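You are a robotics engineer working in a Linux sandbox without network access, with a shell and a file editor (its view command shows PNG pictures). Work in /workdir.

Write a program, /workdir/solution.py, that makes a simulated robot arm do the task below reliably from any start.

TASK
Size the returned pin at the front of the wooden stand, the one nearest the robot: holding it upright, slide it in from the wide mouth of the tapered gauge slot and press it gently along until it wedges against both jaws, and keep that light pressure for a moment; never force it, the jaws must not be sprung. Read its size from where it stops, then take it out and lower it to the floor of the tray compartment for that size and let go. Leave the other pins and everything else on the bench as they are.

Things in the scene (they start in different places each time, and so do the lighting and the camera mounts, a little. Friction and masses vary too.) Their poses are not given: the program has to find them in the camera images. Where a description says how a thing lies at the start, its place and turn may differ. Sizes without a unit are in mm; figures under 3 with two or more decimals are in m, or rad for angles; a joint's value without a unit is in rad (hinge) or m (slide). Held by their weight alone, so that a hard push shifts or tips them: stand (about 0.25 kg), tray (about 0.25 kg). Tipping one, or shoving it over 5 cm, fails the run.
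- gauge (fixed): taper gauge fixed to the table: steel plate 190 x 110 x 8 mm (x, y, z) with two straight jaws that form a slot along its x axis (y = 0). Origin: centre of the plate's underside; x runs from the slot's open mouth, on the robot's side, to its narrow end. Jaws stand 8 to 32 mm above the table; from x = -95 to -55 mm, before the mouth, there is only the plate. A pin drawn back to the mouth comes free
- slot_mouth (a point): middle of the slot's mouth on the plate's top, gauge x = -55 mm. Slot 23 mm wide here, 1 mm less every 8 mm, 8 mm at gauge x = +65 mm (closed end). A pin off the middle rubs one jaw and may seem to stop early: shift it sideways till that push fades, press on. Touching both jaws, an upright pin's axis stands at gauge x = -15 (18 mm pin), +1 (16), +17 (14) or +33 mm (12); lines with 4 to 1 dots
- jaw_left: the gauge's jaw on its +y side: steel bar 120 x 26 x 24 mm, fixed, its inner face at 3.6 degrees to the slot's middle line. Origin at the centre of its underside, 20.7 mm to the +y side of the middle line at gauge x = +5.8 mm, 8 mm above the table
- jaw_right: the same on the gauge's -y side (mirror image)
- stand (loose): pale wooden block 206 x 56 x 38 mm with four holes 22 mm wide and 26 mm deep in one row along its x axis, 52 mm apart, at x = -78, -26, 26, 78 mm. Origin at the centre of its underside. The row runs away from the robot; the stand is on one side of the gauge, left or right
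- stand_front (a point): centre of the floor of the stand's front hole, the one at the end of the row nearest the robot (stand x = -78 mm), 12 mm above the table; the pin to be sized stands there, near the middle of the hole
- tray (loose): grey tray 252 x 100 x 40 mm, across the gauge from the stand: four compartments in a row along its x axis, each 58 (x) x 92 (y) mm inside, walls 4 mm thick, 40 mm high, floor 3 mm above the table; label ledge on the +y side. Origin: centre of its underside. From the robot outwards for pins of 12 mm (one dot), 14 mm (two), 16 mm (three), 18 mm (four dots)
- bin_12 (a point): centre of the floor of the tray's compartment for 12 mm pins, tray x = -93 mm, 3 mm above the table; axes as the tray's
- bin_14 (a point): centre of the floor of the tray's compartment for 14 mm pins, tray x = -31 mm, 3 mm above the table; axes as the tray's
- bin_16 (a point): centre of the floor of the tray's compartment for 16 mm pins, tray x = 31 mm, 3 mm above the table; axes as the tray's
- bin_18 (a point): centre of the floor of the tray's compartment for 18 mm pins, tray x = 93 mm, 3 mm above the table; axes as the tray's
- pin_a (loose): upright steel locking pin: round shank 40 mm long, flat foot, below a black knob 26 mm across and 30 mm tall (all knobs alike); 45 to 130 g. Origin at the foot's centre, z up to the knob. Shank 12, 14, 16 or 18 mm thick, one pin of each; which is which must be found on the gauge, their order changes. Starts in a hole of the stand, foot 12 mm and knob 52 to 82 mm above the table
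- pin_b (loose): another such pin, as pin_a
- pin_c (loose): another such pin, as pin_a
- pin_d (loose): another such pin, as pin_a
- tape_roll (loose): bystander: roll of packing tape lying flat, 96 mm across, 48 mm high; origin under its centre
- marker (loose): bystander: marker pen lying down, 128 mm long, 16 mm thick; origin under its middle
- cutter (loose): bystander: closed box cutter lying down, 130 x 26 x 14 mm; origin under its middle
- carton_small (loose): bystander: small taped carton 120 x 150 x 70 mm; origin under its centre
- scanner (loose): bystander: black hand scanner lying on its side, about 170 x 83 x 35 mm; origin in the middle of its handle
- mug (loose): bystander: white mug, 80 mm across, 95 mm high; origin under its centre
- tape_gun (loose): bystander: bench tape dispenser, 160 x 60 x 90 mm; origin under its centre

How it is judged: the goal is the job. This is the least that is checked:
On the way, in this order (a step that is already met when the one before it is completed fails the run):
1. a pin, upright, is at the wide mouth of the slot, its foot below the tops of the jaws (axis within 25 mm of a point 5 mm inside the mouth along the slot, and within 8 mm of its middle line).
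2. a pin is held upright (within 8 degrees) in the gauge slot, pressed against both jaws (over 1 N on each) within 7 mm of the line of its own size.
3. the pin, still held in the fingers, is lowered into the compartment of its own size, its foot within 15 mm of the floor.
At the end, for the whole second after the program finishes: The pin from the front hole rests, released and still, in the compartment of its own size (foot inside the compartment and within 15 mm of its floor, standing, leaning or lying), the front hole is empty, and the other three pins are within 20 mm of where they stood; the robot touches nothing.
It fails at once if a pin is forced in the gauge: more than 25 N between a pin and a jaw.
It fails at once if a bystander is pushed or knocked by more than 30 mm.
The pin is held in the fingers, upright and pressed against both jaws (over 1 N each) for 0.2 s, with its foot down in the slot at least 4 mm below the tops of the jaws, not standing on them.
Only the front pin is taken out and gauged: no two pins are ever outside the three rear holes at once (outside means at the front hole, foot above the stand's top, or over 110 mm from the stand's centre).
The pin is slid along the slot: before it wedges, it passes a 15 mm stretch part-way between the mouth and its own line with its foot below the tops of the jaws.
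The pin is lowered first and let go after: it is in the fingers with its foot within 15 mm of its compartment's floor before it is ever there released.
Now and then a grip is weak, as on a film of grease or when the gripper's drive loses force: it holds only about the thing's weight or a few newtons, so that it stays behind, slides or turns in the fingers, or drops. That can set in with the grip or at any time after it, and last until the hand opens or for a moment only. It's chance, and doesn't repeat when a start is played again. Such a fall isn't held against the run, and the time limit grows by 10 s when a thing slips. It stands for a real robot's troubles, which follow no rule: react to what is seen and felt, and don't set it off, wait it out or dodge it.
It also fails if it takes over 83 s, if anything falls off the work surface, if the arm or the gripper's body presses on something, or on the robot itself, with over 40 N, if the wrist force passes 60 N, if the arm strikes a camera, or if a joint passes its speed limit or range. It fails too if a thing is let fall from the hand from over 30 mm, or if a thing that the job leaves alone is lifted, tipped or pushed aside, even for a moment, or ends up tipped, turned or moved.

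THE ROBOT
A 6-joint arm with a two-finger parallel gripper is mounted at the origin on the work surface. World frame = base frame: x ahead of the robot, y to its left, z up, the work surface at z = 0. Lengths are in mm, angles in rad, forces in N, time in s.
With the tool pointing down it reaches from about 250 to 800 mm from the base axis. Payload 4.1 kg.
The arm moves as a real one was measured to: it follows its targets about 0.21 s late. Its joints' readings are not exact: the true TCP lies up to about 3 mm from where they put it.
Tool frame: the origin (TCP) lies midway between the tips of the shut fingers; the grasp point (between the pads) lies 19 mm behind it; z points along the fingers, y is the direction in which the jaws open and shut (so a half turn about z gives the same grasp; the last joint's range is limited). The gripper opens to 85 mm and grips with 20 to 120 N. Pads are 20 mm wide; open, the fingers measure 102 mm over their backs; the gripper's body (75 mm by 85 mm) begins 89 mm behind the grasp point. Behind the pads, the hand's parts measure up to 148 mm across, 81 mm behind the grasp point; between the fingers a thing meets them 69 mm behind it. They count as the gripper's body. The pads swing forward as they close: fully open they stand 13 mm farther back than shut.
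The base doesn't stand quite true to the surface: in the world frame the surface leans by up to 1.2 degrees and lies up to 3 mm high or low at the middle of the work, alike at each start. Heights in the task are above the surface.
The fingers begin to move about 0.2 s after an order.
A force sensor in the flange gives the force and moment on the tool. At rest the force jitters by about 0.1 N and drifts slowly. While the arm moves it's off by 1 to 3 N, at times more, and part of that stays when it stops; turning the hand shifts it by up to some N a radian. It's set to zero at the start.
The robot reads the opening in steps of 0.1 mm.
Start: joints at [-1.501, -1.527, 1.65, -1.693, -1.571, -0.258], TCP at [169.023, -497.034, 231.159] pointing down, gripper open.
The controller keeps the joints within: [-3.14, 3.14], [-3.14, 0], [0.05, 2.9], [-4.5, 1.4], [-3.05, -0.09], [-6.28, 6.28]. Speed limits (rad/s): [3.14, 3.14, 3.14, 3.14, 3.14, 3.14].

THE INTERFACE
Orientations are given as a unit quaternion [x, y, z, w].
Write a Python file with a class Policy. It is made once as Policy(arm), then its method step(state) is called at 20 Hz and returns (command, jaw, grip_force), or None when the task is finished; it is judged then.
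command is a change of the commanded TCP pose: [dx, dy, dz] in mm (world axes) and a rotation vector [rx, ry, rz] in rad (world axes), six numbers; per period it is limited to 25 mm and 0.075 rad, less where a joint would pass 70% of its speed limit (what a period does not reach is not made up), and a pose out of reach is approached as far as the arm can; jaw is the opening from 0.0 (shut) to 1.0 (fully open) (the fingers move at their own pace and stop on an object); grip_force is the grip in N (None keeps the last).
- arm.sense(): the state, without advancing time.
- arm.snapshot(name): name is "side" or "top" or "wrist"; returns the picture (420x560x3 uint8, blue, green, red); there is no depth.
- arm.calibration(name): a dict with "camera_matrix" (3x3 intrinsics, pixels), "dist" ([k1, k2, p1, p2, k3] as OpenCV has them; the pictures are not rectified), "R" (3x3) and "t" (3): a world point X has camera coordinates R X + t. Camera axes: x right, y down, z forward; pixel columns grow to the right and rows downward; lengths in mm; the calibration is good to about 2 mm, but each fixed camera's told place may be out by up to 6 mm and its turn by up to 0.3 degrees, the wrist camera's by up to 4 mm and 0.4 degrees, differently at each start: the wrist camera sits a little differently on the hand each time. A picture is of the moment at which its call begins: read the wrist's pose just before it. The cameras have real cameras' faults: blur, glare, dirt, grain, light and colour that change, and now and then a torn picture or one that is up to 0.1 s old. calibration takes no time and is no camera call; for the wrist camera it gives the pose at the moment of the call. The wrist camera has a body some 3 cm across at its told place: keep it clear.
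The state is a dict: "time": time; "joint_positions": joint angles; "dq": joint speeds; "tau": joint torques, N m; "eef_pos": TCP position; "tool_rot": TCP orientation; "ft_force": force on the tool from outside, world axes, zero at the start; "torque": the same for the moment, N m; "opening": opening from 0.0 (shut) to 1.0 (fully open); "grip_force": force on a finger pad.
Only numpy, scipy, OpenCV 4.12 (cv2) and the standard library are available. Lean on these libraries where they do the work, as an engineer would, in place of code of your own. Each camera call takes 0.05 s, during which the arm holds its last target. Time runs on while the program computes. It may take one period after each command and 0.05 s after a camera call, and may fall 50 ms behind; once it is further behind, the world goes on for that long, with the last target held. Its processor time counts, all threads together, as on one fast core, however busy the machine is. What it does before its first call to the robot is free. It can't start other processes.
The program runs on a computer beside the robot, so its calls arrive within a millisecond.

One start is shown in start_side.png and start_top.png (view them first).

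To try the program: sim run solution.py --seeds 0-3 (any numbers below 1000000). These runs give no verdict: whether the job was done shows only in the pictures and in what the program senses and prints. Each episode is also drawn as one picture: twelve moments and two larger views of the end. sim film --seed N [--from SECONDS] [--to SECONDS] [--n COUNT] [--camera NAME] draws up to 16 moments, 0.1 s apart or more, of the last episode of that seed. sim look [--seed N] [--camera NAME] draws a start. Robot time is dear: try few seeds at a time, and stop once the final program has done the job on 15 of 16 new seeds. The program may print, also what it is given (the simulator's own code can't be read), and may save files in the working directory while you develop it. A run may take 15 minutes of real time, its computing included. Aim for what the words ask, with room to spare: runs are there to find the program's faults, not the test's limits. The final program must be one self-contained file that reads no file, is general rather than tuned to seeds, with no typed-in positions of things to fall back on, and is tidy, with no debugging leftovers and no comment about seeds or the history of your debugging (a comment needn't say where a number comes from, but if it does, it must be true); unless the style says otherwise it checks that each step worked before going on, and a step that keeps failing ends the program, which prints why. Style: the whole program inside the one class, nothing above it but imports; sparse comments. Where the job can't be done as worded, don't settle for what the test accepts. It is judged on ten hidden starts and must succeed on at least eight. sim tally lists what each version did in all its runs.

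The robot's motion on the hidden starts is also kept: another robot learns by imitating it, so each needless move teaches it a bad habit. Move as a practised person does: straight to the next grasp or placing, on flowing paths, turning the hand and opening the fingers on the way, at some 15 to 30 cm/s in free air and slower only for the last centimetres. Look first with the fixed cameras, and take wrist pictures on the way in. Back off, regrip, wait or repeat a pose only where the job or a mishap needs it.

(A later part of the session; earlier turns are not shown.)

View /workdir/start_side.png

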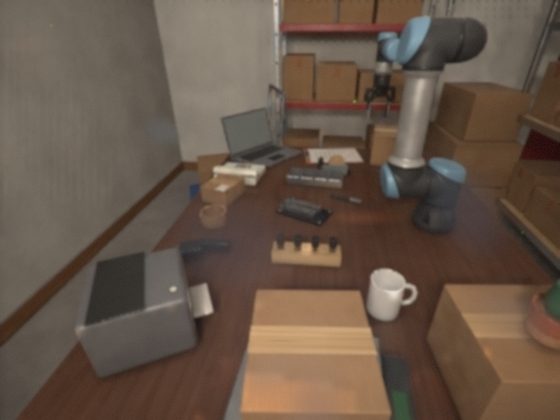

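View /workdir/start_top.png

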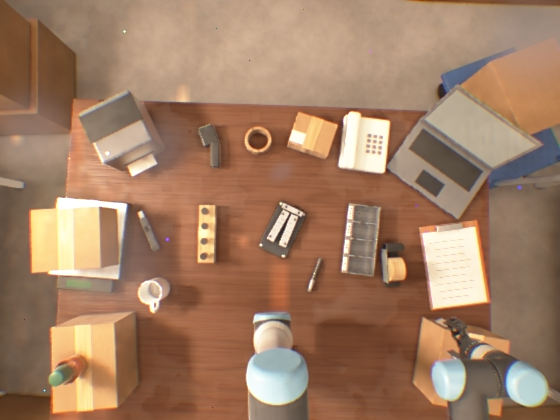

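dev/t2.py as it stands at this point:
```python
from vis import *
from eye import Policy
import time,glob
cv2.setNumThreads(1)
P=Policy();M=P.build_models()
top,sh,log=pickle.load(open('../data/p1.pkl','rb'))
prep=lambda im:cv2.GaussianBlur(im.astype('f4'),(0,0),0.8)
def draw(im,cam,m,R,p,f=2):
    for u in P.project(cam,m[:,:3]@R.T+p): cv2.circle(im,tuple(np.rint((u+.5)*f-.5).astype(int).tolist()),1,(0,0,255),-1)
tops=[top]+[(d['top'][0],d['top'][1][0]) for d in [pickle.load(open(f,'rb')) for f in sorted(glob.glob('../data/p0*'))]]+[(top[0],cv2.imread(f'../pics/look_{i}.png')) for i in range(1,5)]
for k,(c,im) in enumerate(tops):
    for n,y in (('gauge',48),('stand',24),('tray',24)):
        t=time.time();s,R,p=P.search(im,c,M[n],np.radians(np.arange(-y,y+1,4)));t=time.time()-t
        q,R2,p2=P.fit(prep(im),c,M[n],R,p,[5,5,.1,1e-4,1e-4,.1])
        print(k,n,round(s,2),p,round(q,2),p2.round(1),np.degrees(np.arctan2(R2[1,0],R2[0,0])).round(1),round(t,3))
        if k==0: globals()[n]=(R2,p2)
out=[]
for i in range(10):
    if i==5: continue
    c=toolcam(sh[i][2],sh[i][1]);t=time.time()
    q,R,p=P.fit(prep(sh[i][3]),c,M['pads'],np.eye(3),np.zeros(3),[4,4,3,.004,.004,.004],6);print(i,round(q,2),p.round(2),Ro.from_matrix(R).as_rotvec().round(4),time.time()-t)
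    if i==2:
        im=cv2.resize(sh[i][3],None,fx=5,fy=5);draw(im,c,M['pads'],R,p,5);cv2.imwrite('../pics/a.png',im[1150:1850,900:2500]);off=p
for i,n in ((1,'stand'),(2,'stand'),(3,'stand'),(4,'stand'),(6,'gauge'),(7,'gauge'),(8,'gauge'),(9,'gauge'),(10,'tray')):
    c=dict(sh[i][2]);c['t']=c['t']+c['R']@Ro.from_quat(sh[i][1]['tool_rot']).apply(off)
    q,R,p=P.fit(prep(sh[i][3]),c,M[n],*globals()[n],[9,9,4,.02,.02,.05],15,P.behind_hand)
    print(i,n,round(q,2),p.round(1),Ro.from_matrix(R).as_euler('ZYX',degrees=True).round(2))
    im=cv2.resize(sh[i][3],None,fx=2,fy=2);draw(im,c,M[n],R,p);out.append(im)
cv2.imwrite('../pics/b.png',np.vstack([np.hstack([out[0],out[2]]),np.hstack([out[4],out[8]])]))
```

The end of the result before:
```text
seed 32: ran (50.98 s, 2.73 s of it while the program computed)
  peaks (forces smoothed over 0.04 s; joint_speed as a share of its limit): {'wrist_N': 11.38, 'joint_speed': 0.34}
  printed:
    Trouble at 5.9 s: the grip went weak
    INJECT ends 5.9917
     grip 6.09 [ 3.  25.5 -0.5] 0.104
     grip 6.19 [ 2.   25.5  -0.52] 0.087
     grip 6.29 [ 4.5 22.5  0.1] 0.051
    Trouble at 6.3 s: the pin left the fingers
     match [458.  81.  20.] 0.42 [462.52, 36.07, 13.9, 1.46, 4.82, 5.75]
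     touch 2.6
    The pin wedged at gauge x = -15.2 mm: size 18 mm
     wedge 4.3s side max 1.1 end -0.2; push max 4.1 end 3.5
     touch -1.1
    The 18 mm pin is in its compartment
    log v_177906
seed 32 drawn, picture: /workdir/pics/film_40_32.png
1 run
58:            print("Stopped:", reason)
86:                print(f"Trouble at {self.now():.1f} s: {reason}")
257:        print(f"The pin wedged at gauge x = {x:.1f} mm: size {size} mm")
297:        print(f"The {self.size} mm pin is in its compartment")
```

```bash
cd /workdir; sed -n '1,50p;138,185p' solution.py; sed -n '/def measure_grip/,$p' solution.py
```

```text
import cv2
import numpy as np
from scipy.ndimage import map_coordinates
from scipy.optimize import minimize
from scipy.spatial.transform import Rotation


class Policy:
    """Takes the front pin from the stand, sizes it in the taper gauge and stands it in the tray."""

    LINES = {12: 33.0, 14: 17.0, 16: 1.0, 18: -15.0}     # gauge x of a wedged pin
    BINS = {12: -93.0, 14: -31.0, 16: 31.0, 18: 93.0}    # tray x of its compartment
    HOLE = (-78, 0, 12)                                  # floor of the stand's front hole
    BENCH = (270, -520), (790, 520)                      # area searched
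    SURE = {"gauge": 0.45, "stand": 0.47, "tray": 0.27}  # least match scores
    APRON = -75.0      # gauge x of the bare plate before the mouth
    REACH = 38.0       # a freshly gripped pin's foot lies this far beyond the TCP
    CARRY = 58.0       # foot height in transit
    SLIDE = 18.0       # foot height in the slot
    LEVER = 0.33       # N m of sensed moment per N on the shank
    PRESS = 3.6        # N along the slot
    GRIP = 60.0        # N
    OPEN = 0.58        # jaw order for coming down on a knob
    LAG = 0.25         # s by which the arm trails its targets

    class Slip(Exception):
        pass

    class GiveUp(Exception):
        pass

    def __init__(self, arm):
        cv2.setNumThreads(1)
        self.arm = arm
        self.models = self.build_models()
        self.poses, self.fits = {}, {name: [] for name in self.models}
        self.sighted = set()
        self.mount = np.zeros(3)
        self.jaw = 1.0
        self.glides = []
        self.holding = self.watching = self.placed = False
        self.size = self.fallen = None
        self.sent = None
        self.job = self.run()

    def step(self, state):
        self.state = state
        if self.sent is None:
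            attitude = Rotation.from_quat(state["tool_rot"])
            x = attitude.apply((1, 0, 0))
        fits.sort(key=lambda fit: -fit[0])
        if fits[1][0] < 0.35:
            raise self.GiveUp("the wrist camera does not show the fingers")
        self.mount = np.median([fit[2] for fit in fits[:3]], 0)

    def home_in(self, name, aim, end):
        """Looks at a thing during the last stretch of a glide and steers to aim() once two sightings agree."""
        self.fits[name].clear()
        yield from self.until(end - 0.85)
        self.next_look = end
        yield from self.until(max(end - 0.7, self.now() + 0.05))
        firm = False
        while not firm or self.now() < end - 0.3:
            if self.now() > end + 3:
                raise self.GiveUp(f"the wrist camera does not show the {name}")
            if self.refit(name, *self.wrist()[:2], span=18):
                self.glide(*aim(), ramp=0.3)
                firm = True
            yield from self.pause(0.1)

    def grasp(self, foot, in_stand=False):
        """Comes down on the knob of a standing pin, steering by its top, and closes."""
        end = self.glide(foot + (0, 0, self.REACH), speed=150, ramp=0.4)
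        seen, sure = [], False
        while self.now() < end + 0.6 * (not sure):
            image, cam, _ = self.wrist()
            if in_stand and self.refit("stand", image, cam, span=8):
                foot = self.at("stand", self.HOLE)
            clarity, p = self.see_knob(image, cam, foot)
            if clarity > 0.17:
                seen.append(p[:2])
                middle = np.median(seen[-4:], 0)
                if (np.linalg.norm(seen[-4:] - middle, axis=1) < 2.5).sum() >= 3:
                    self.glide((*middle, foot[2] + self.REACH), ramp=0.15)
                    end, sure = max(end, self.now() + 0.3 * (not sure)), True
            yield from self.pause(0.1)
        yield from self.pause(0.05)
        yield from self.close()
        self.hold(0, 0, 0)
        self.watching = True

    def close(self):
        self.jaw = 0.0
        end = self.now() + 0.8
        while self.state["grip_force"] < 0.5 * self.GRIP and self.now() < end:
            yield
        self.holding, self.had_pin = True, self.state["opening"] * 85 > 15
        self.lifts = []
    def measure_grip(self):
        """Hanging free, a pin can only sag; pushed along the gauge, it can turn but sag no more than to the plate."""
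        self.grip_score = None
        for _ in range(3):
            self.see_grip(self.wrist()[0])
            yield from self.pause(0.05)
        shift, sag, turn = self.grips.T
        possible = sag < 14 if self.over_plate() else (np.abs(shift) < 1.5) & (np.abs(turn) < 0.01)
        self.hold(*self.grips[((self.grip_score - 0.1 * np.abs(turn)) * possible).argmax()])

    def check_grip(self, image):
        self.next_look = self.now() + 0.17
        if np.linalg.norm(self.state["eef_pos"] - self.gripped_at) < 12:
            return
        self.doubts = self.doubts + 1 if self.see_grip(image) > 0.05 else 0
        if self.doubts == 1:
            self.next_look = 0
        if self.doubts >= 2:
            raise self.Slip("the pin moved in the fingers")

    def build_grip_table(self):
        """Where the pin's rims show in the wrist picture for each shift, sag and turn in the fingers."""
        hand = self.wrist_cameras()[1]
        arcs = [(12.0, 70, 0), (12.3, 70, np.pi), (11.3, 40, 0)] + [(r, 0, 0) for r in (4.3, 5.4, 6.5, 7.6)]
        fan = np.linspace(-0.8, 0.8, 9)
        rim, along = np.hstack([[np.c_[r * np.cos(fan + a), r * np.sin(fan + a), 55 - z + 0 * fan],
                                 np.c_[-np.sin(fan + a), np.cos(fan + a), 0 * fan]] for r, z, a in arcs])
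        shifts = np.array([(x, 0, z) for x in (-6, -4.5, -3, -2, -1, 0, 1, 2, 3, 4.5) for z in np.arange(-9, 27, 1.5)])
        centre = shifts + (0, 0, self.REACH - 55)
        grips, cells = [], []
        for turn in np.radians(np.arange(-30, 31, 1.5)):
            R = Rotation.from_euler("y", turn).as_matrix()
            uv = self.project(hand, rim @ R.T + centre[:, None])
            tangent = self.project(hand, (rim + along) @ R.T + centre[0]) - uv[0]
            col, row = np.clip(np.rint(uv - (270, 180)).astype(int), 0, (99, 149)).transpose(2, 0, 1)
            cell = ((self.direction(tangent) * 150 + row) * 100 + col).reshape(len(shifts), len(arcs), -1)
            middle = row.reshape(cell.shape)[..., len(fan) // 2]
            cell[:, 3:][middle[:, 3:] > middle[:, 2:3] - 3] = -1
            cell[:, 2][middle[:, 2] > middle[:, 0] - 3] = -1
            cells.append(cell)
            grips.append(np.c_[shifts[:, ::2], np.full(len(shifts), turn)])
        self.grips, self.grip_cells = np.vstack(grips), np.vstack(cells)

    def see_grip(self, image):
        """Scores every shift, sag and turn; returns by how much the best beats every sound grip."""
        edges = self.edge_maps(image[180:330, 270:370])
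        arcs = np.r_[edges.ravel(), 0.45][self.grip_cells].mean(2)
        score = (arcs[:, :3].sum(1) + 0.7 * arcs[:, 3:].max(1)) / 3.7 - 0.01 * np.abs(self.grips[:, 0])
        self.grip_score = score if self.grip_score is None else 0.6 * score + 0.4 * self.grip_score
        sound = (np.abs(self.grips[:, 0]) < 2.5) & (self.grips[:, 1] < 3.5) & (np.abs(self.grips[:, 2]) < 0.08)
        return self.grip_score.max() - self.grip_score[sound].max()

    # ---- a loose pin in any attitude ----

    @staticmethod
    def edge_maps(image, adapt=False):
        """Edge strength, 0 to 1, across each of eight directions; adapt scales it to the picture's grain."""
        gx, gy = (cv2.Sobel(image, cv2.CV_32F, *d, scale=0.25) for d in ((1, 0), (0, 1)))
        edges = np.array([np.linalg.norm(gx * np.cos(a) + gy * np.sin(a), axis=2) for a in np.arange(8) * np.pi / 8])
        faint = 4 * np.percentile(edges, 25) + 0.5 if adapt else 10
        return (edges / (edges + faint)).astype(np.float32)

    @staticmethod
    def direction(tangent):
        return np.rint(np.arctan2(tangent[:, 0], -tangent[:, 1]) / np.pi * 8).astype(int) % 8

    def pin_contour(self, cam, knob, axis, radius, shank=True):
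        """Pixels, edge directions and lengths of the visible outline of a pin."""
        view = -cam["R"].T @ cam["t"] - knob
        across = np.cross(axis, view)
        across /= np.linalg.norm(across) + 1e-9
        towards = np.cross(across, axis)
        slope = (view @ axis) / (view @ towards + 1e-9)
        a = (np.arange(8) + 0.5) * np.pi / 8
        half = np.outer(np.cos(a), across) + np.outer(np.sin(a), towards)
        sweep = (np.outer(-np.sin(a), across) + np.outer(np.cos(a), towards)) * np.pi / 8
        parts = [(15 * axis + 12.3 * half, 12.3 * sweep), (-15 * axis + 12.3 * half, 12.3 * sweep),
                 (15 * np.sign(slope) * axis - 12.3 * half, 12.3 * sweep)]
        bare = shank * (40 - np.clip(slope * np.sqrt(13 ** 2 - radius ** 2), 0, 40))
        parts.append((-55 * axis + radius * half, radius * sweep * (bare > 0)))
        steps = (np.arange(5) + 0.5) / 5
        for side in (-1, 1):
            parts.append((side * 12.7 * across + np.outer(30 * steps - 15, axis), np.tile(6 * axis, (5, 1))))
            parts.append((side * radius * across + np.outer(bare * steps - 55, axis), np.tile(bare / 5 * axis, (5, 1))))
        points, tangents = (np.vstack(rows) for rows in zip(*parts))
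        uv, ahead = self.project(cam, np.array([points, points + tangents]) + knob)
        return uv, self.direction(ahead - uv), np.linalg.norm(ahead - uv, axis=1)

    @staticmethod
    def axis_of(tilt, heading):
        return np.array([np.sin(tilt) * np.cos(heading), np.sin(tilt) * np.sin(heading), np.cos(tilt)])

    def pin_cues(self, image):
        """Edges that stand out from their surroundings, and how grey (unlike wood) each spot is."""
        edges = self.edge_maps(image)
        colour = cv2.blur(image, (9, 9))
        warmth = (colour[..., 2] - colour[..., 0]) / (colour.max(2) + 1)
        return edges - 0.6 * edges.min(0) - 0.4 * cv2.blur(edges.mean(0), (15, 15)), np.clip(1.3 - 2.5 * warmth, 0.4, 1)

    def match_pin(self, views, place):
        """Tries every attitude and height near a place, then polishes the best; returns a score and a pose."""
        coarse = [(cam, np.array([np.pad(cv2.GaussianBlur(cv2.dilate(e, None), (0, 0), 1.2), 150) for e in edges]))
                  for cam, edges, _ in views]
        span = np.arange(-56, 57, 2.0)
        grid = np.dstack([*np.meshgrid(span, span), np.zeros((len(span),) * 2)]) + place * (1, 1, 0)
        rear = np.array([self.at("stand", (x, 0, 0)) for x in (-26, 26, 78)])
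        free = np.linalg.norm(grid[:, :, None, :2] - rear[:, :2], axis=3).min(2) > 24
        guesses = []
        for tilt, count in ((0, 1), (0.3, 10), (0.6, 16), (0.9, 20), (1.2, 24), (1.44, 32), (1.75, 24)):
            lowest = self.poses["gauge"][1][2] + max(55 * np.cos(tilt) + 7 * np.sin(tilt), 14)
            for z in lowest + np.arange(0, 36, 7):
                centre = np.r_[place[:2], z]
                spots = [self.project(cam, grid + (0, 0, z)) for cam, _ in coarse]
                likely = free * np.mean([self.sample(view[2], spot) for view, spot in zip(views, spots)], 0)
                spots = [spot - self.project(cam, centre) for (cam, _), spot in zip(coarse, spots)]
                for heading in np.arange(count) * 2 * np.pi / count:
                    met = length = 0
                    for (cam, edges), spot in zip(coarse, spots):
                        uv, bins, lengths = self.pin_contour(cam, centre, self.axis_of(tilt, heading), 7.5)
                        corners = np.clip(np.rint(uv).astype(int) + 150 - 90, 0, (678, 538))
                        sums = sum(w * edges[b, v:v + 181:2, u:u + 181:2]
                                   for (u, v), b, w in zip(corners, bins, lengths.astype(np.float32)))
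                        met = met + self.sample(sums, (spot + 90) / 2)
                        length += lengths.sum()
                    met = met * likely
                    k = np.unravel_index(met.argmax(), met.shape)
                    guesses.append((met[k] / length, np.r_[grid[k][:2], z, tilt, heading, 7.5]))
        guesses.sort(key=lambda guess: -guess[0])
        poses = [pose for _, pose in guesses[:7]]
        end_for_end = np.r_[poses[0][:2] - 40 * self.axis_of(*poses[0][3:5])[:2], poses[0][2:]]
        return self.polish_pin(views, poses + [end_for_end + (0, 0, 0, 0, np.pi, 0)])

    def polish_pin(self, views, poses):
        """A pose is the knob's centre, the axis' tilt and heading, and the shank's radius."""
        def misfit(pose):
            radius = np.clip(pose[5], 5.8, 9) if self.size is None else self.size / 2
            met = length = 0
            for cam, edges, grey in views:
                uv, bins, lengths = self.pin_contour(cam, pose[:3], self.axis_of(*pose[3:5]), radius)
                likely = self.sample(grey, self.project(cam, pose[None, None, :3])).item()
                met += likely * map_coordinates(edges, (bins, uv[:, 1], uv[:, 0]), order=1) @ lengths
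                length += lengths.sum()
            lying = pose[2] - self.poses["gauge"][1][2] < 32
            return -met / length + 0.8 * lying * (pose[3] - 1.45) ** 2

        steps = np.eye(7, 6) * (2, 2, 3, 0.12, 0.06, 1)
        best = min((minimize(misfit, pose, method="Nelder-Mead", options=dict(initial_simplex=pose + steps, maxfev=240))
                    for pose in poses), key=lambda result: result.fun)
        return -best.fun, best.x

    # ---- edge models ----
    # A row is a point, its tangent, a polarity (+1: brighter on the left, 0: either) and a facing
    # (+1: counts only if the side face on its right is towards the camera, -1: only if away, 0: always).

    @staticmethod
    def outline(corners, polarity, step=4.0, facing=0, closed=True):
        corners = np.array(corners, float)
        rows = []
        for a, b in zip(corners if closed else corners[:-1], np.roll(corners, -1, 0)):
            length = np.linalg.norm(b - a)
            n = max(int(length / step), 1)
            rows += [np.r_[a + (b - a) * (i + 0.5) / n, (b - a) / length, polarity, facing] for i in range(n)]
        return np.array(rows)

    def rectangle(self, x0, x1, y0, y1, z, *style):
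        return self.outline([(x0, y0, z), (x1, y0, z), (x1, y1, z), (x0, y1, z)], *style)

    @staticmethod
    def ring(x, radius, z, polarity, n=24):
        a = np.arange(n) * 2 * np.pi / n
        c, s, one = np.cos(a), np.sin(a), np.ones(n)
        return np.c_[x + radius * c, radius * s, z * one, -s, c, 0 * one, polarity * one, 0 * one]

    def build_models(self):
        jaw = np.array([(-55, 11.5, 32), (65, 4, 32), (66.6, 29.95, 32), (-53.4, 37.45, 32)])
        gauge = [self.outline(jaw, 1), self.outline(jaw[::-1] * (1, -1, 1), 1),
                 self.rectangle(-95, 95, -55, 55, 8, 0, 6)]
        marks = [self.outline([(x + 0.7 * s, y - 5 * s, 32), (x + 0.7 * s, y + 5 * s, 32)], -1, 3, closed=False)
                 for x in self.LINES.values() for y in (-16, 16) for s in (-1, 1)]
        stand = [self.rectangle(-103, 103, -28, 28, 38, 1, 4, -1), self.rectangle(-103, 103, -28, 28, 0, 0, 8, 1)]
        stand += [self.ring(x, 12.7, 82, -1) for x in (-78, -26, 26, 78)]
        tray = [self.outline([(-126, 50, 40), (-126, -50, 40), (126, -50, 40), (126, 50, 40)], 1, 7, closed=False)]
        tray += [self.rectangle(x - 29, x + 29, -46, 46, 40, -1, 7) for x in self.BINS.values()]
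        ledge = [self.outline([(126, 66, 40), (-126, 66, 40)], 1, 7, closed=False)]
        pads = []
        for y, back in ((-43, -49), (43, 49)):
            pads.append(self.outline([(10, y, -60), (10, y, -13), (-10, y, -13), (-10, y, -60)], 0, 2, closed=False))
            pads.append(self.outline([(10, y, -13), (10, back, -13), (10, back, -45)], 0, 2, closed=False))
        parts = dict(gauge=gauge + marks, gauge_afar=gauge, stand=stand, stand_afar=stand, tray=tray,
                     tray_afar=tray + ledge, pads=pads)
        return {name: np.vstack(rows) for name, rows in parts.items()}

    # ---- vision ----

    @staticmethod
    def smooth(image):
        return cv2.GaussianBlur(image.astype(np.float32), (0, 0), 0.8)

    def overhead(self):
        return self.smooth(np.median([self.arm.snapshot("top") for _ in range(3)], 0)), self.arm.calibration("top")

    def wrist_cameras(self):
        """The wrist camera, corrected for its mount, in world and in tool coordinates."""
        state, cam = self.arm.sense(), dict(self.arm.calibration("wrist"))
        R = cam["R"] @ Rotation.from_quat(state["tool_rot"]).as_matrix()
        cam["t"] = cam["t"] + R @ self.mount
        return cam, dict(cam, R=R, t=cam["t"] + cam["R"] @ state["eef_pos"])

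    def wrist(self):
        cam, hand = self.wrist_cameras()
        image = self.smooth(self.arm.snapshot("wrist"))
        if self.watching:
            self.check_grip(image)
        return image, cam, hand

    def refit(self, name, image, cam, span):
        """Fits a thing in a wrist picture; its pose is renewed if one of the last two fits agrees."""
        share, R, p = self.fit(image, cam, self.models[name], self.turn(self.yaw(name)), self.poses[name][1],
                               (9, 9, 3, 0.006, 0.006, 0.05), span, self.behind_hand)
        if share < 0.42:
            return False
        fits = self.fits[name]
        fits.append(np.r_[p, Rotation.from_matrix(R).as_rotvec()])
        if not any(np.linalg.norm(fit[:2] - p[:2]) < 3 for fit in fits[-3:-1]):
            return False
        pose = np.median(fits[-3:], 0)
        self.poses[name] = Rotation.from_rotvec(pose[3:]).as_matrix(), pose[:3]
        self.sighted.add(name)
        return True

    def see_knob(self, image, cam, foot):
        """Looks for a pin standing near there; returns how clearly its outline shows, and its foot."""
        knob = foot + (0, 0, 55)
        uv, bins, lengths = self.pin_contour(cam, knob, np.array([0, 0, 1.0]), 7.5, shank=False)
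        span = np.linspace(-9, 9, 37)
        moves = np.dstack([*np.meshgrid(span, span), np.zeros((37, 37))]).reshape(-1, 3)
        spots = uv[:, None] + self.project(cam, knob + moves) - self.project(cam, knob)
        u0, v0 = np.clip(spots.min((0, 1)).astype(int) - 2, 0, (550, 410))
        edges = self.edge_maps(image[v0:v0 + 130, u0:u0 + 130], adapt=True)
        score = lengths @ map_coordinates(edges, np.broadcast_arrays(bins[:, None], spots[..., 1] - v0,
                                                                     spots[..., 0] - u0), order=1) / lengths.sum()
        return score.max() - np.median(score), foot + moves[score.argmax()]

    @staticmethod
    def behind_hand(uv):
        u, v = uv.T
        return (v > 300) | ((v > 234) & (np.abs(u - 318) < 80)) | ((v > 212) & (np.abs(u - 312) < 24))

    @staticmethod
    def project(cam, points):
        q = points @ cam["R"].T + cam["t"]
        x = q[..., :2] / np.maximum(q[..., 2:], 1)
        k1, k2, p1, p2, k3 = cam["dist"]
        a, b = x[..., :1], x[..., 1:]
        r = np.minimum(a * a + b * b, 1.5)
        x = x * (1 + r * (k1 + r * (k2 + r * k3))) + np.concatenate(
            [2 * p1 * a * b + p2 * (r + 2 * a * a), p1 * (r + 2 * b * b) + 2 * p2 * a * b], -1)
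        return x * np.diag(cam["camera_matrix"])[:2] + cam["camera_matrix"][:2, 2]

    @staticmethod
    def sample(image, uv):
        return cv2.remap(image, uv.astype(np.float32), None, cv2.INTER_LINEAR, borderMode=cv2.BORDER_REPLICATE)

    @staticmethod
    def turn(yaw):
        return Rotation.from_euler("z", yaw).as_matrix()

    def search(self, image, cam, name, lo, hi, cell=3.0):
        """Best place and turn of a model on the bench, by correlating edge directions."""
        xs, ys = (np.arange(a, b, cell) for a, b in zip(lo, hi))
        grid = np.dstack(np.meshgrid(xs, ys, indexing="ij"))
        grey = np.log(cv2.cvtColor(image, cv2.COLOR_BGR2GRAY) + 20)
        model = self.models[name + "_afar"]
        model = model[model[:, 6] != 0]
        fields = {}
        for z in np.unique(model[:, 2]):
            flat = self.sample(grey, self.project(cam, np.dstack([grid, np.full(grid.shape[:2], z)])))
            g = np.dstack(np.gradient(flat))
            size = np.linalg.norm(g, axis=2)
            fields[z] = g / (size + 0.6 * cv2.blur(size, (31, 31)) + 0.003)[..., None]
        best = (-1.0, None, None)
        limit = 44 if name == "gauge" else 24
        for yaw in np.radians(np.arange(-limit, limit + 1, 4)):
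            R = self.turn(yaw)
            cells = np.rint(model[:, :3] @ R[:2].T / cell).astype(int)
            normals = (np.cross((0, 0, 1), model[:, 3:6]) @ R[:2].T) * model[:, 6:7] / len(model)
            corner = cells.min(0)
            score = 0
            for z, field in fields.items():
                kernel = np.zeros((*(cells.max(0) - corner + 1), 2), np.float32)
                level = model[:, 2] == z
                np.add.at(kernel, tuple((cells[level] - corner).T), normals[level])
                score = score + cv2.matchTemplate(field, kernel, cv2.TM_CCORR)
            _, peak, _, (j, i) = cv2.minMaxLoc(score)
            if peak > best[0]:
                best = (peak, R, np.r_[lo + cell * ((i, j) - corner), 0.0])
        return best

    def edge_strength(self, image, uv, normals, polarity):
        step = self.sample(image, uv + 0.7 * normals[:, None]) - self.sample(image, uv - 0.7 * normals[:, None])
        right_way = step.sum(2) * polarity[:, None] >= 0
        return np.sqrt((step * step).mean(2)) * right_way

    def fit(self, image, cam, model, R, p, sigma, span=0.0, hidden=None):
        """Refine a pose on the picture's edges. sigma: prior spread of place (mm) and turn (rad);
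        span: half width (mm) of a first sweep in x and y. Returns the share of edges met, R, p."""
        def edges(R, p):
            points = model[:, :3] @ R.T + p
            uv = self.project(cam, points)
            along = self.project(cam, points + model[:, 3:6] @ R.T) - uv
            normals = along[:, ::-1] * (1, -1) / (np.linalg.norm(along, axis=1, keepdims=True) + 1e-9)
            shift = np.stack([self.project(cam, points + e) - uv for e in np.eye(3)], 1)
            return points, uv, normals, shift

        points, uv = edges(R, p)[:2]
        sides = np.cross(model[:, 3:6], (0, 0, 1)) @ R.T
        seen = model[:, 7] * ((-cam["R"].T @ cam["t"] - points) * sides).sum(1) >= 0
        seen &= ((uv > 6) & (uv < (554, 414))).all(1)
        if hidden is not None:
            seen &= ~hidden(uv)
        model = model[seen]
        if len(model) < 14:
            return 0.0, R, p
        if span:
            _, uv, normals, shift = edges(R, p)
            axis = np.linspace(-span, span, 25)
            moves = np.dstack(np.meshgrid(axis, axis)).reshape(-1, 2)
            strength = self.edge_strength(image, uv[:, None] + moves @ shift[:, :2], normals, model[:, 6])
            p = p + np.r_[moves[(strength / (strength + 10)).sum(0).argmax()], 0]
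        prior, total = 1 / np.square(sigma), np.zeros(6)
        index = np.arange(len(model))
        for reach in (5, 4, 3, 2, 2):
            points, uv, normals, shift = edges(R, p)
            offsets = np.arange(-reach, reach + 0.1, 0.5)
            strength = self.edge_strength(image, uv[:, None] + offsets[:, None] * normals[:, None],
                                          normals, model[:, 6])
            k = (strength * np.exp(-0.5 * (offsets / reach) ** 2))[:, 1:-1].argmax(1) + 1
            a, b, c = (strength[index, k + d] for d in (-1, 0, 1))
            error = offsets[k] + np.clip(0.25 * (c - a) / np.maximum(2 * b - a - c, 1e-3), -0.5, 0.5)
            J = np.einsum("nij,nj->ni", shift, normals)
            J = np.c_[J, np.cross(points - p, J)]
            d = np.zeros(6)
            for _ in range(3):
                w = b * b / (b * b + 100) / (1 + ((error - J @ d) / (0.3 * reach)) ** 2)
                d = np.linalg.solve(J.T * w @ J + np.diag(prior), J.T * w @ error - prior * total)
            total += d
            R, p = Rotation.from_rotvec(d[3:]).as_matrix() @ R, p + d[:3]
        return float(np.mean((np.abs(error - J @ d) < 1) & (b > 5))), R, p
```

```bash
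cd /workdir; python3 - <<'E'
s=open('solution.py').read()
s=s.replace('''    class Slip(Exception):
        pass

    class GiveUp(Exception):
        pass
''','''    class Slip(Exception):
        """The pin is not held as it should be; the job goes on after recover()."""

    class GiveUp(Exception):
        """A step keeps failing; the program ends."""
''').replace('"""Refine a pose','"""Refines a pose').replace("    # ---- a loose pin in any attitude ----\n","    # ---- a loose pin in any attitude ----\n    # Its knob's centre lies 55 mm above its foot.\n")
open('solution.py','w').write(s)
E
sim run solution.py --seeds 500-507 | grep -v drawn
```

```text
seed 500: ran (19.49 s, 0.24 s of it while the program computed)
  peaks (forces smoothed over 0.04 s; joint_speed as a share of its limit): {'wrist_N': 10.13, 'joint_speed': 0.33}
  printed:
    The pin wedged at gauge x = 2.3 mm: size 16 mm
    The 16 mm pin is in its compartment
seed 501: ran (18.19 s, 0.29 s of it while the program computed)
  peaks (forces smoothed over 0.04 s; joint_speed as a share of its limit): {'wrist_N': 10.61, 'joint_speed': 0.21}
  printed:
    The pin wedged at gauge x = 2.8 mm: size 16 mm
    The 16 mm pin is in its compartment
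seed 502: ran (19.34 s, 0.24 s of it while the program computed)
  peaks (forces smoothed over 0.04 s; joint_speed as a share of its limit): {'wrist_N': 6.99, 'joint_speed': 0.22}
  printed:
    The pin wedged at gauge x = 18.8 mm: size 14 mm
    The 14 mm pin is in its compartment
seed 503: ran (21.43 s, 0.23 s of it while the program computed)
  peaks (forces smoothed over 0.04 s; joint_speed as a share of its limit): {'wrist_N': 11.5, 'joint_speed': 0.27}
  printed:
    The pin wedged at gauge x = 34.6 mm: size 12 mm
    The 12 mm pin is in its compartment
seed 504: ran (18.5 s, 0.25 s of it while the program computed)
  peaks (forces smoothed over 0.04 s; joint_speed as a share of its limit): {'wrist_N': 9.58, 'joint_speed': 0.31}
  printed:
    The pin wedged at gauge x = -13.8 mm: size 18 mm
    The 18 mm pin is in its compartment
seed 505: ran (22.63 s, 0.28 s of it while the program computed)
  peaks (forces smoothed over 0.04 s; joint_speed as a share of its limit): {'wrist_N': 10.55, 'joint_speed': 0.26}
  printed:
    Trouble at 3.7 s: the grip went weak
    The pin wedged at gauge x = 1.4 mm: size 16 mm
    The 16 mm pin is in its compartment
seed 506: ran (24.57 s, 0.23 s of it while the program computed)
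  peaks (forces smoothed over 0.04 s; joint_speed as a share of its limit): {'wrist_N': 17.65, 'joint_speed': 0.2}
  printed:
    Trouble at 3.5 s: the grip went weak
    The pin wedged at gauge x = 34.9 mm: size 12 mm
    The 12 mm pin is in its compartment
seed 507: ran (20.29 s, 0.24 s of it while the program computed)
  peaks (forces smoothed over 0.04 s; joint_speed as a share of its limit): {'wrist_N': 11.55, 'joint_speed': 0.35}
  printed:
    The pin wedged at gauge x = 19.5 mm: size 14 mm
    The 14 mm pin is in its compartment
8 run
```

```bash
cd /workdir; sim run solution.py --seeds 508-515 | grep -v drawn; python3 - <<'E'
import cv2,numpy as np,glob
ims=[]
for s in range(500,516):
    i=cv2.imread(glob.glob('pics/film_*_%d.png'%s)[-1])[675:]
    i=np.hstack([i[:,180:480],i[110:340,700:1100].repeat(1,0)[:0]]) if 0 else np.hstack([cv2.resize(i[:380,200:460],(171,250)),cv2.resize(i[110:330,720:1060],(386,250))])
    cv2.putText(i,str(s),(4,240),0,.7,(0,255,0),2);ims.append(i)
cv2.imwrite('pics/b.png',np.vstack([np.hstack(ims[i:i+4]) for i in range(0,16,4)]))
E
sim tally solution.py | tail -8
```

View /workdir/pics/b.png

```text
seed 508: ran (17.94 s, 0.24 s of it while the program computed)
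  peaks (forces smoothed over 0.04 s; joint_speed as a share of its limit): {'wrist_N': 10.79, 'joint_speed': 0.27}
  printed:
    The pin wedged at gauge x = 2.9 mm: size 16 mm
    The 16 mm pin is in its compartment
seed 509: ran (19.49 s, 0.29 s of it while the program computed)
  peaks (forces smoothed over 0.04 s; joint_speed as a share of its limit): {'wrist_N': 9.53, 'joint_speed': 0.27}
  printed:
    The pin wedged at gauge x = 1.9 mm: size 16 mm
    The 16 mm pin is in its compartment
seed 510: ran (18.99 s, 0.29 s of it while the program computed)
  peaks (forces smoothed over 0.04 s; joint_speed as a share of its limit): {'wrist_N': 13.18, 'joint_speed': 0.24}
  printed:
    The pin wedged at gauge x = 18.7 mm: size 14 mm
    The 14 mm pin is in its compartment
seed 511: ran (18.47 s, 0.28 s of it while the program computed)
  peaks (forces smoothed over 0.04 s; joint_speed as a share of its limit): {'wrist_N': 10.52, 'joint_speed': 0.27}
  printed:
    The pin wedged at gauge x = 18.9 mm: size 14 mm
    The 14 mm pin is in its compartment
seed 512: ran (18.14 s, 0.24 s of it while the program computed)
  peaks (forces smoothed over 0.04 s; joint_speed as a share of its limit): {'wrist_N': 8.96, 'joint_speed': 0.31}
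  printed:
    The pin wedged at gauge x = -12.6 mm: size 18 mm
    The 18 mm pin is in its compartment
seed 513: ran (20.68 s, 0.23 s of it while the program computed)
  peaks (forces smoothed over 0.04 s; joint_speed as a share of its limit): {'wrist_N': 9.81, 'joint_speed': 0.24}
  printed:
    The pin wedged at gauge x = 35.5 mm: size 12 mm
    The 12 mm pin is in its compartment
seed 514: ran (21.64 s, 0.24 s of it while the program computed)
  peaks (forces smoothed over 0.04 s; joint_speed as a share of its limit): {'wrist_N': 9.32, 'joint_speed': 0.18}
  printed:
    Trouble at 3.5 s: the grip went weak
    The pin wedged at gauge x = -14.1 mm: size 18 mm
    The 18 mm pin is in its compartment
seed 515: ran (21.0 s, 0.3 s of it while the program computed)
  peaks (forces smoothed over 0.04 s; joint_speed as a share of its limit): {'wrist_N': 13.15, 'joint_speed': 0.31}
  printed:
    The pin wedged at gauge x = 18.6 mm: size 14 mm
    The 14 mm pin is in its compartment
8 run
version 19, dev/v_s.py: 1 runs, on seeds 29; peak wrist force 10 N, highest fall 0 mm, largest shift of a thing to be left alone 0 mm
version 20, dev/v_s.py: 1 runs, on seeds 29; peak wrist force 11 N, highest fall 0 mm, largest shift of a thing to be left alone 0 mm
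version 21, dev/v_t.py: 1 runs, on seeds 30; peak wrist force 12 N, highest fall 0 mm, largest shift of a thing to be left alone 0 mm
version 22, dev/v_u.py: 1 runs, on seeds 31; peak wrist force 10 N, highest fall 29 mm, largest shift of a thing to be left alone 0 mm
version 23, dev/v_w.py: 1 runs, on seeds 33; peak wrist force 11 N, highest fall 38 mm, largest shift of a thing to be left alone 0 mm
version 24, dev/v_v.py: 1 runs, on seeds 32; peak wrist force 13 N, highest fall 24 mm, largest shift of a thing to be left alone 0 mm
version 25, dev/v_v.py: 1 runs, on seeds 32; peak wrist force 11 N, highest fall 36 mm, largest shift of a thing to be left alone 0 mm
version 26, solution.py as it stands: 16 runs, on seeds 500-515; peak wrist force 18 N, highest fall 0 mm, largest shift of a thing to be left alone 0 mm
```

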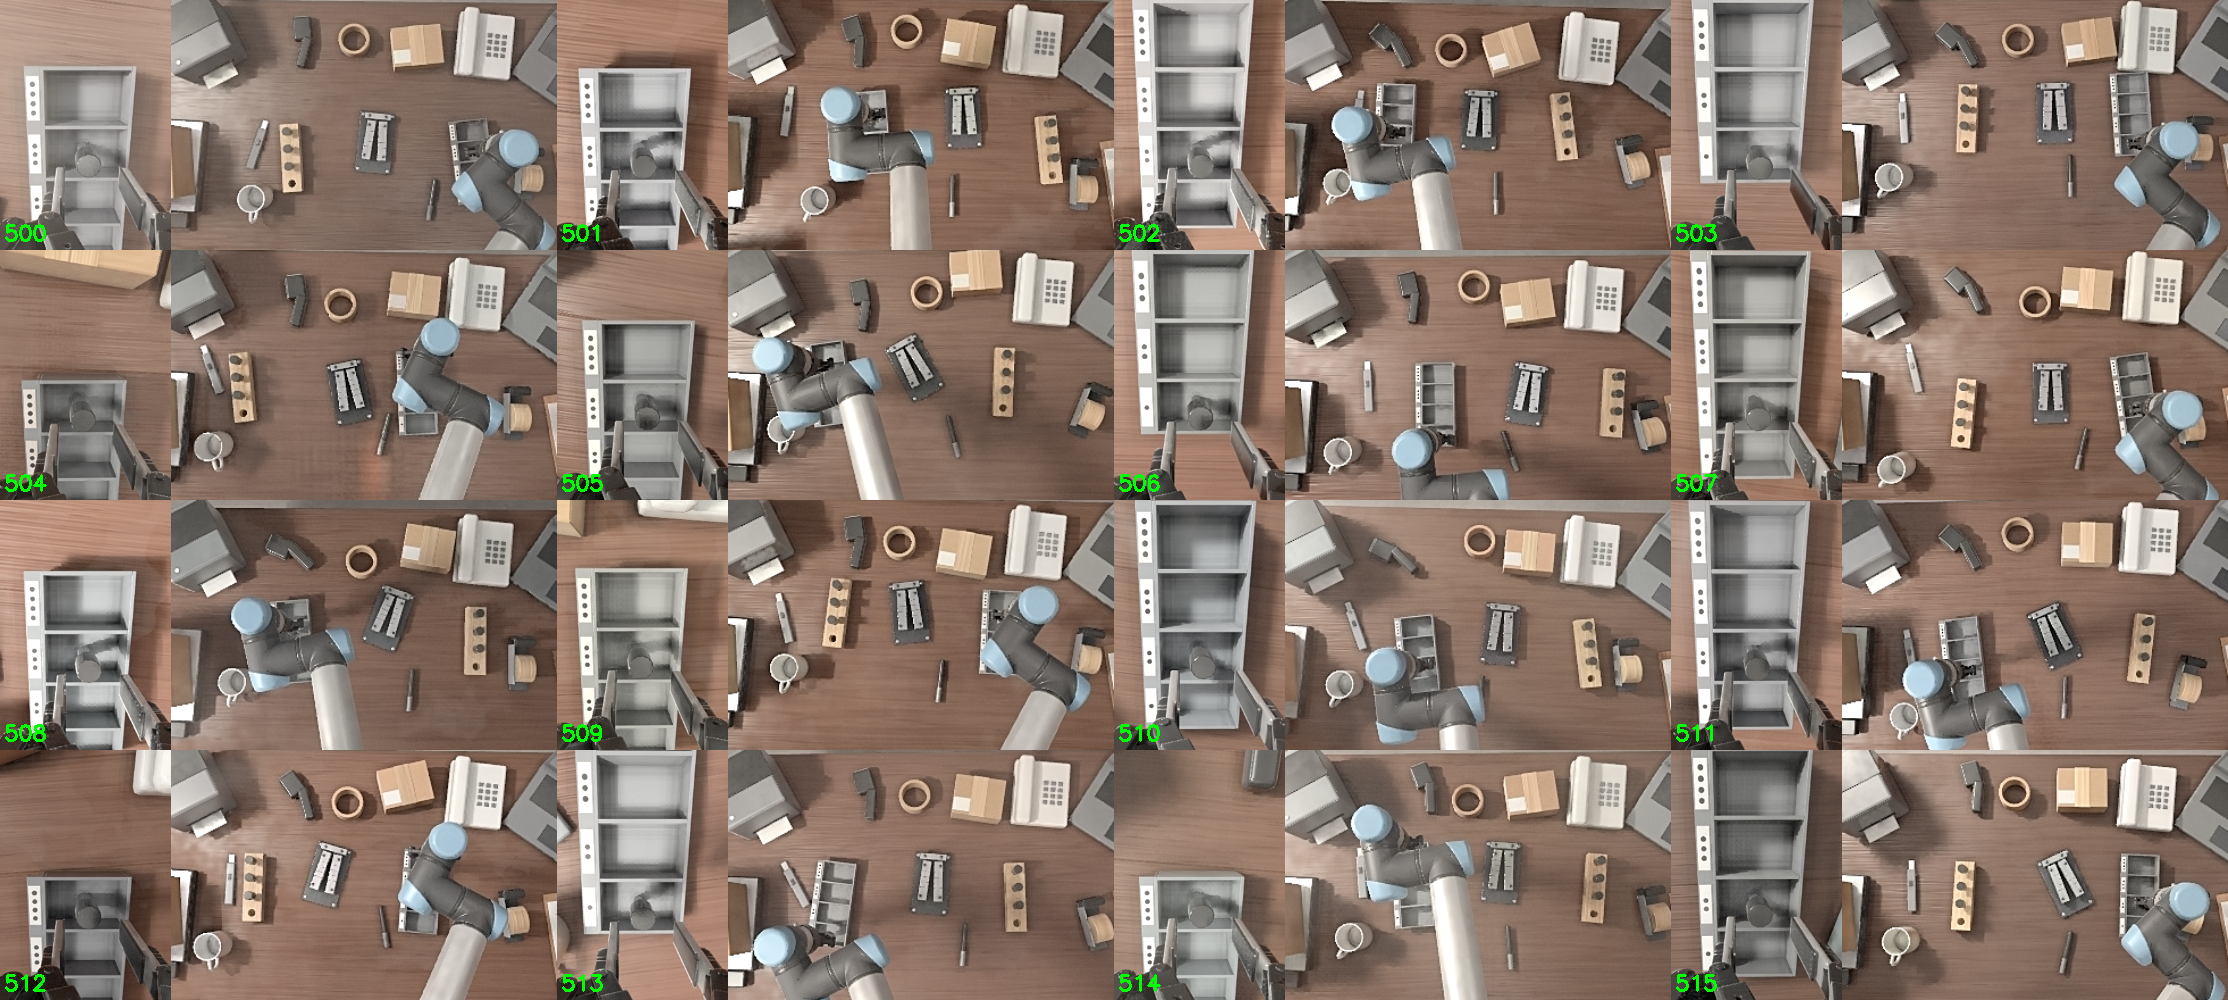

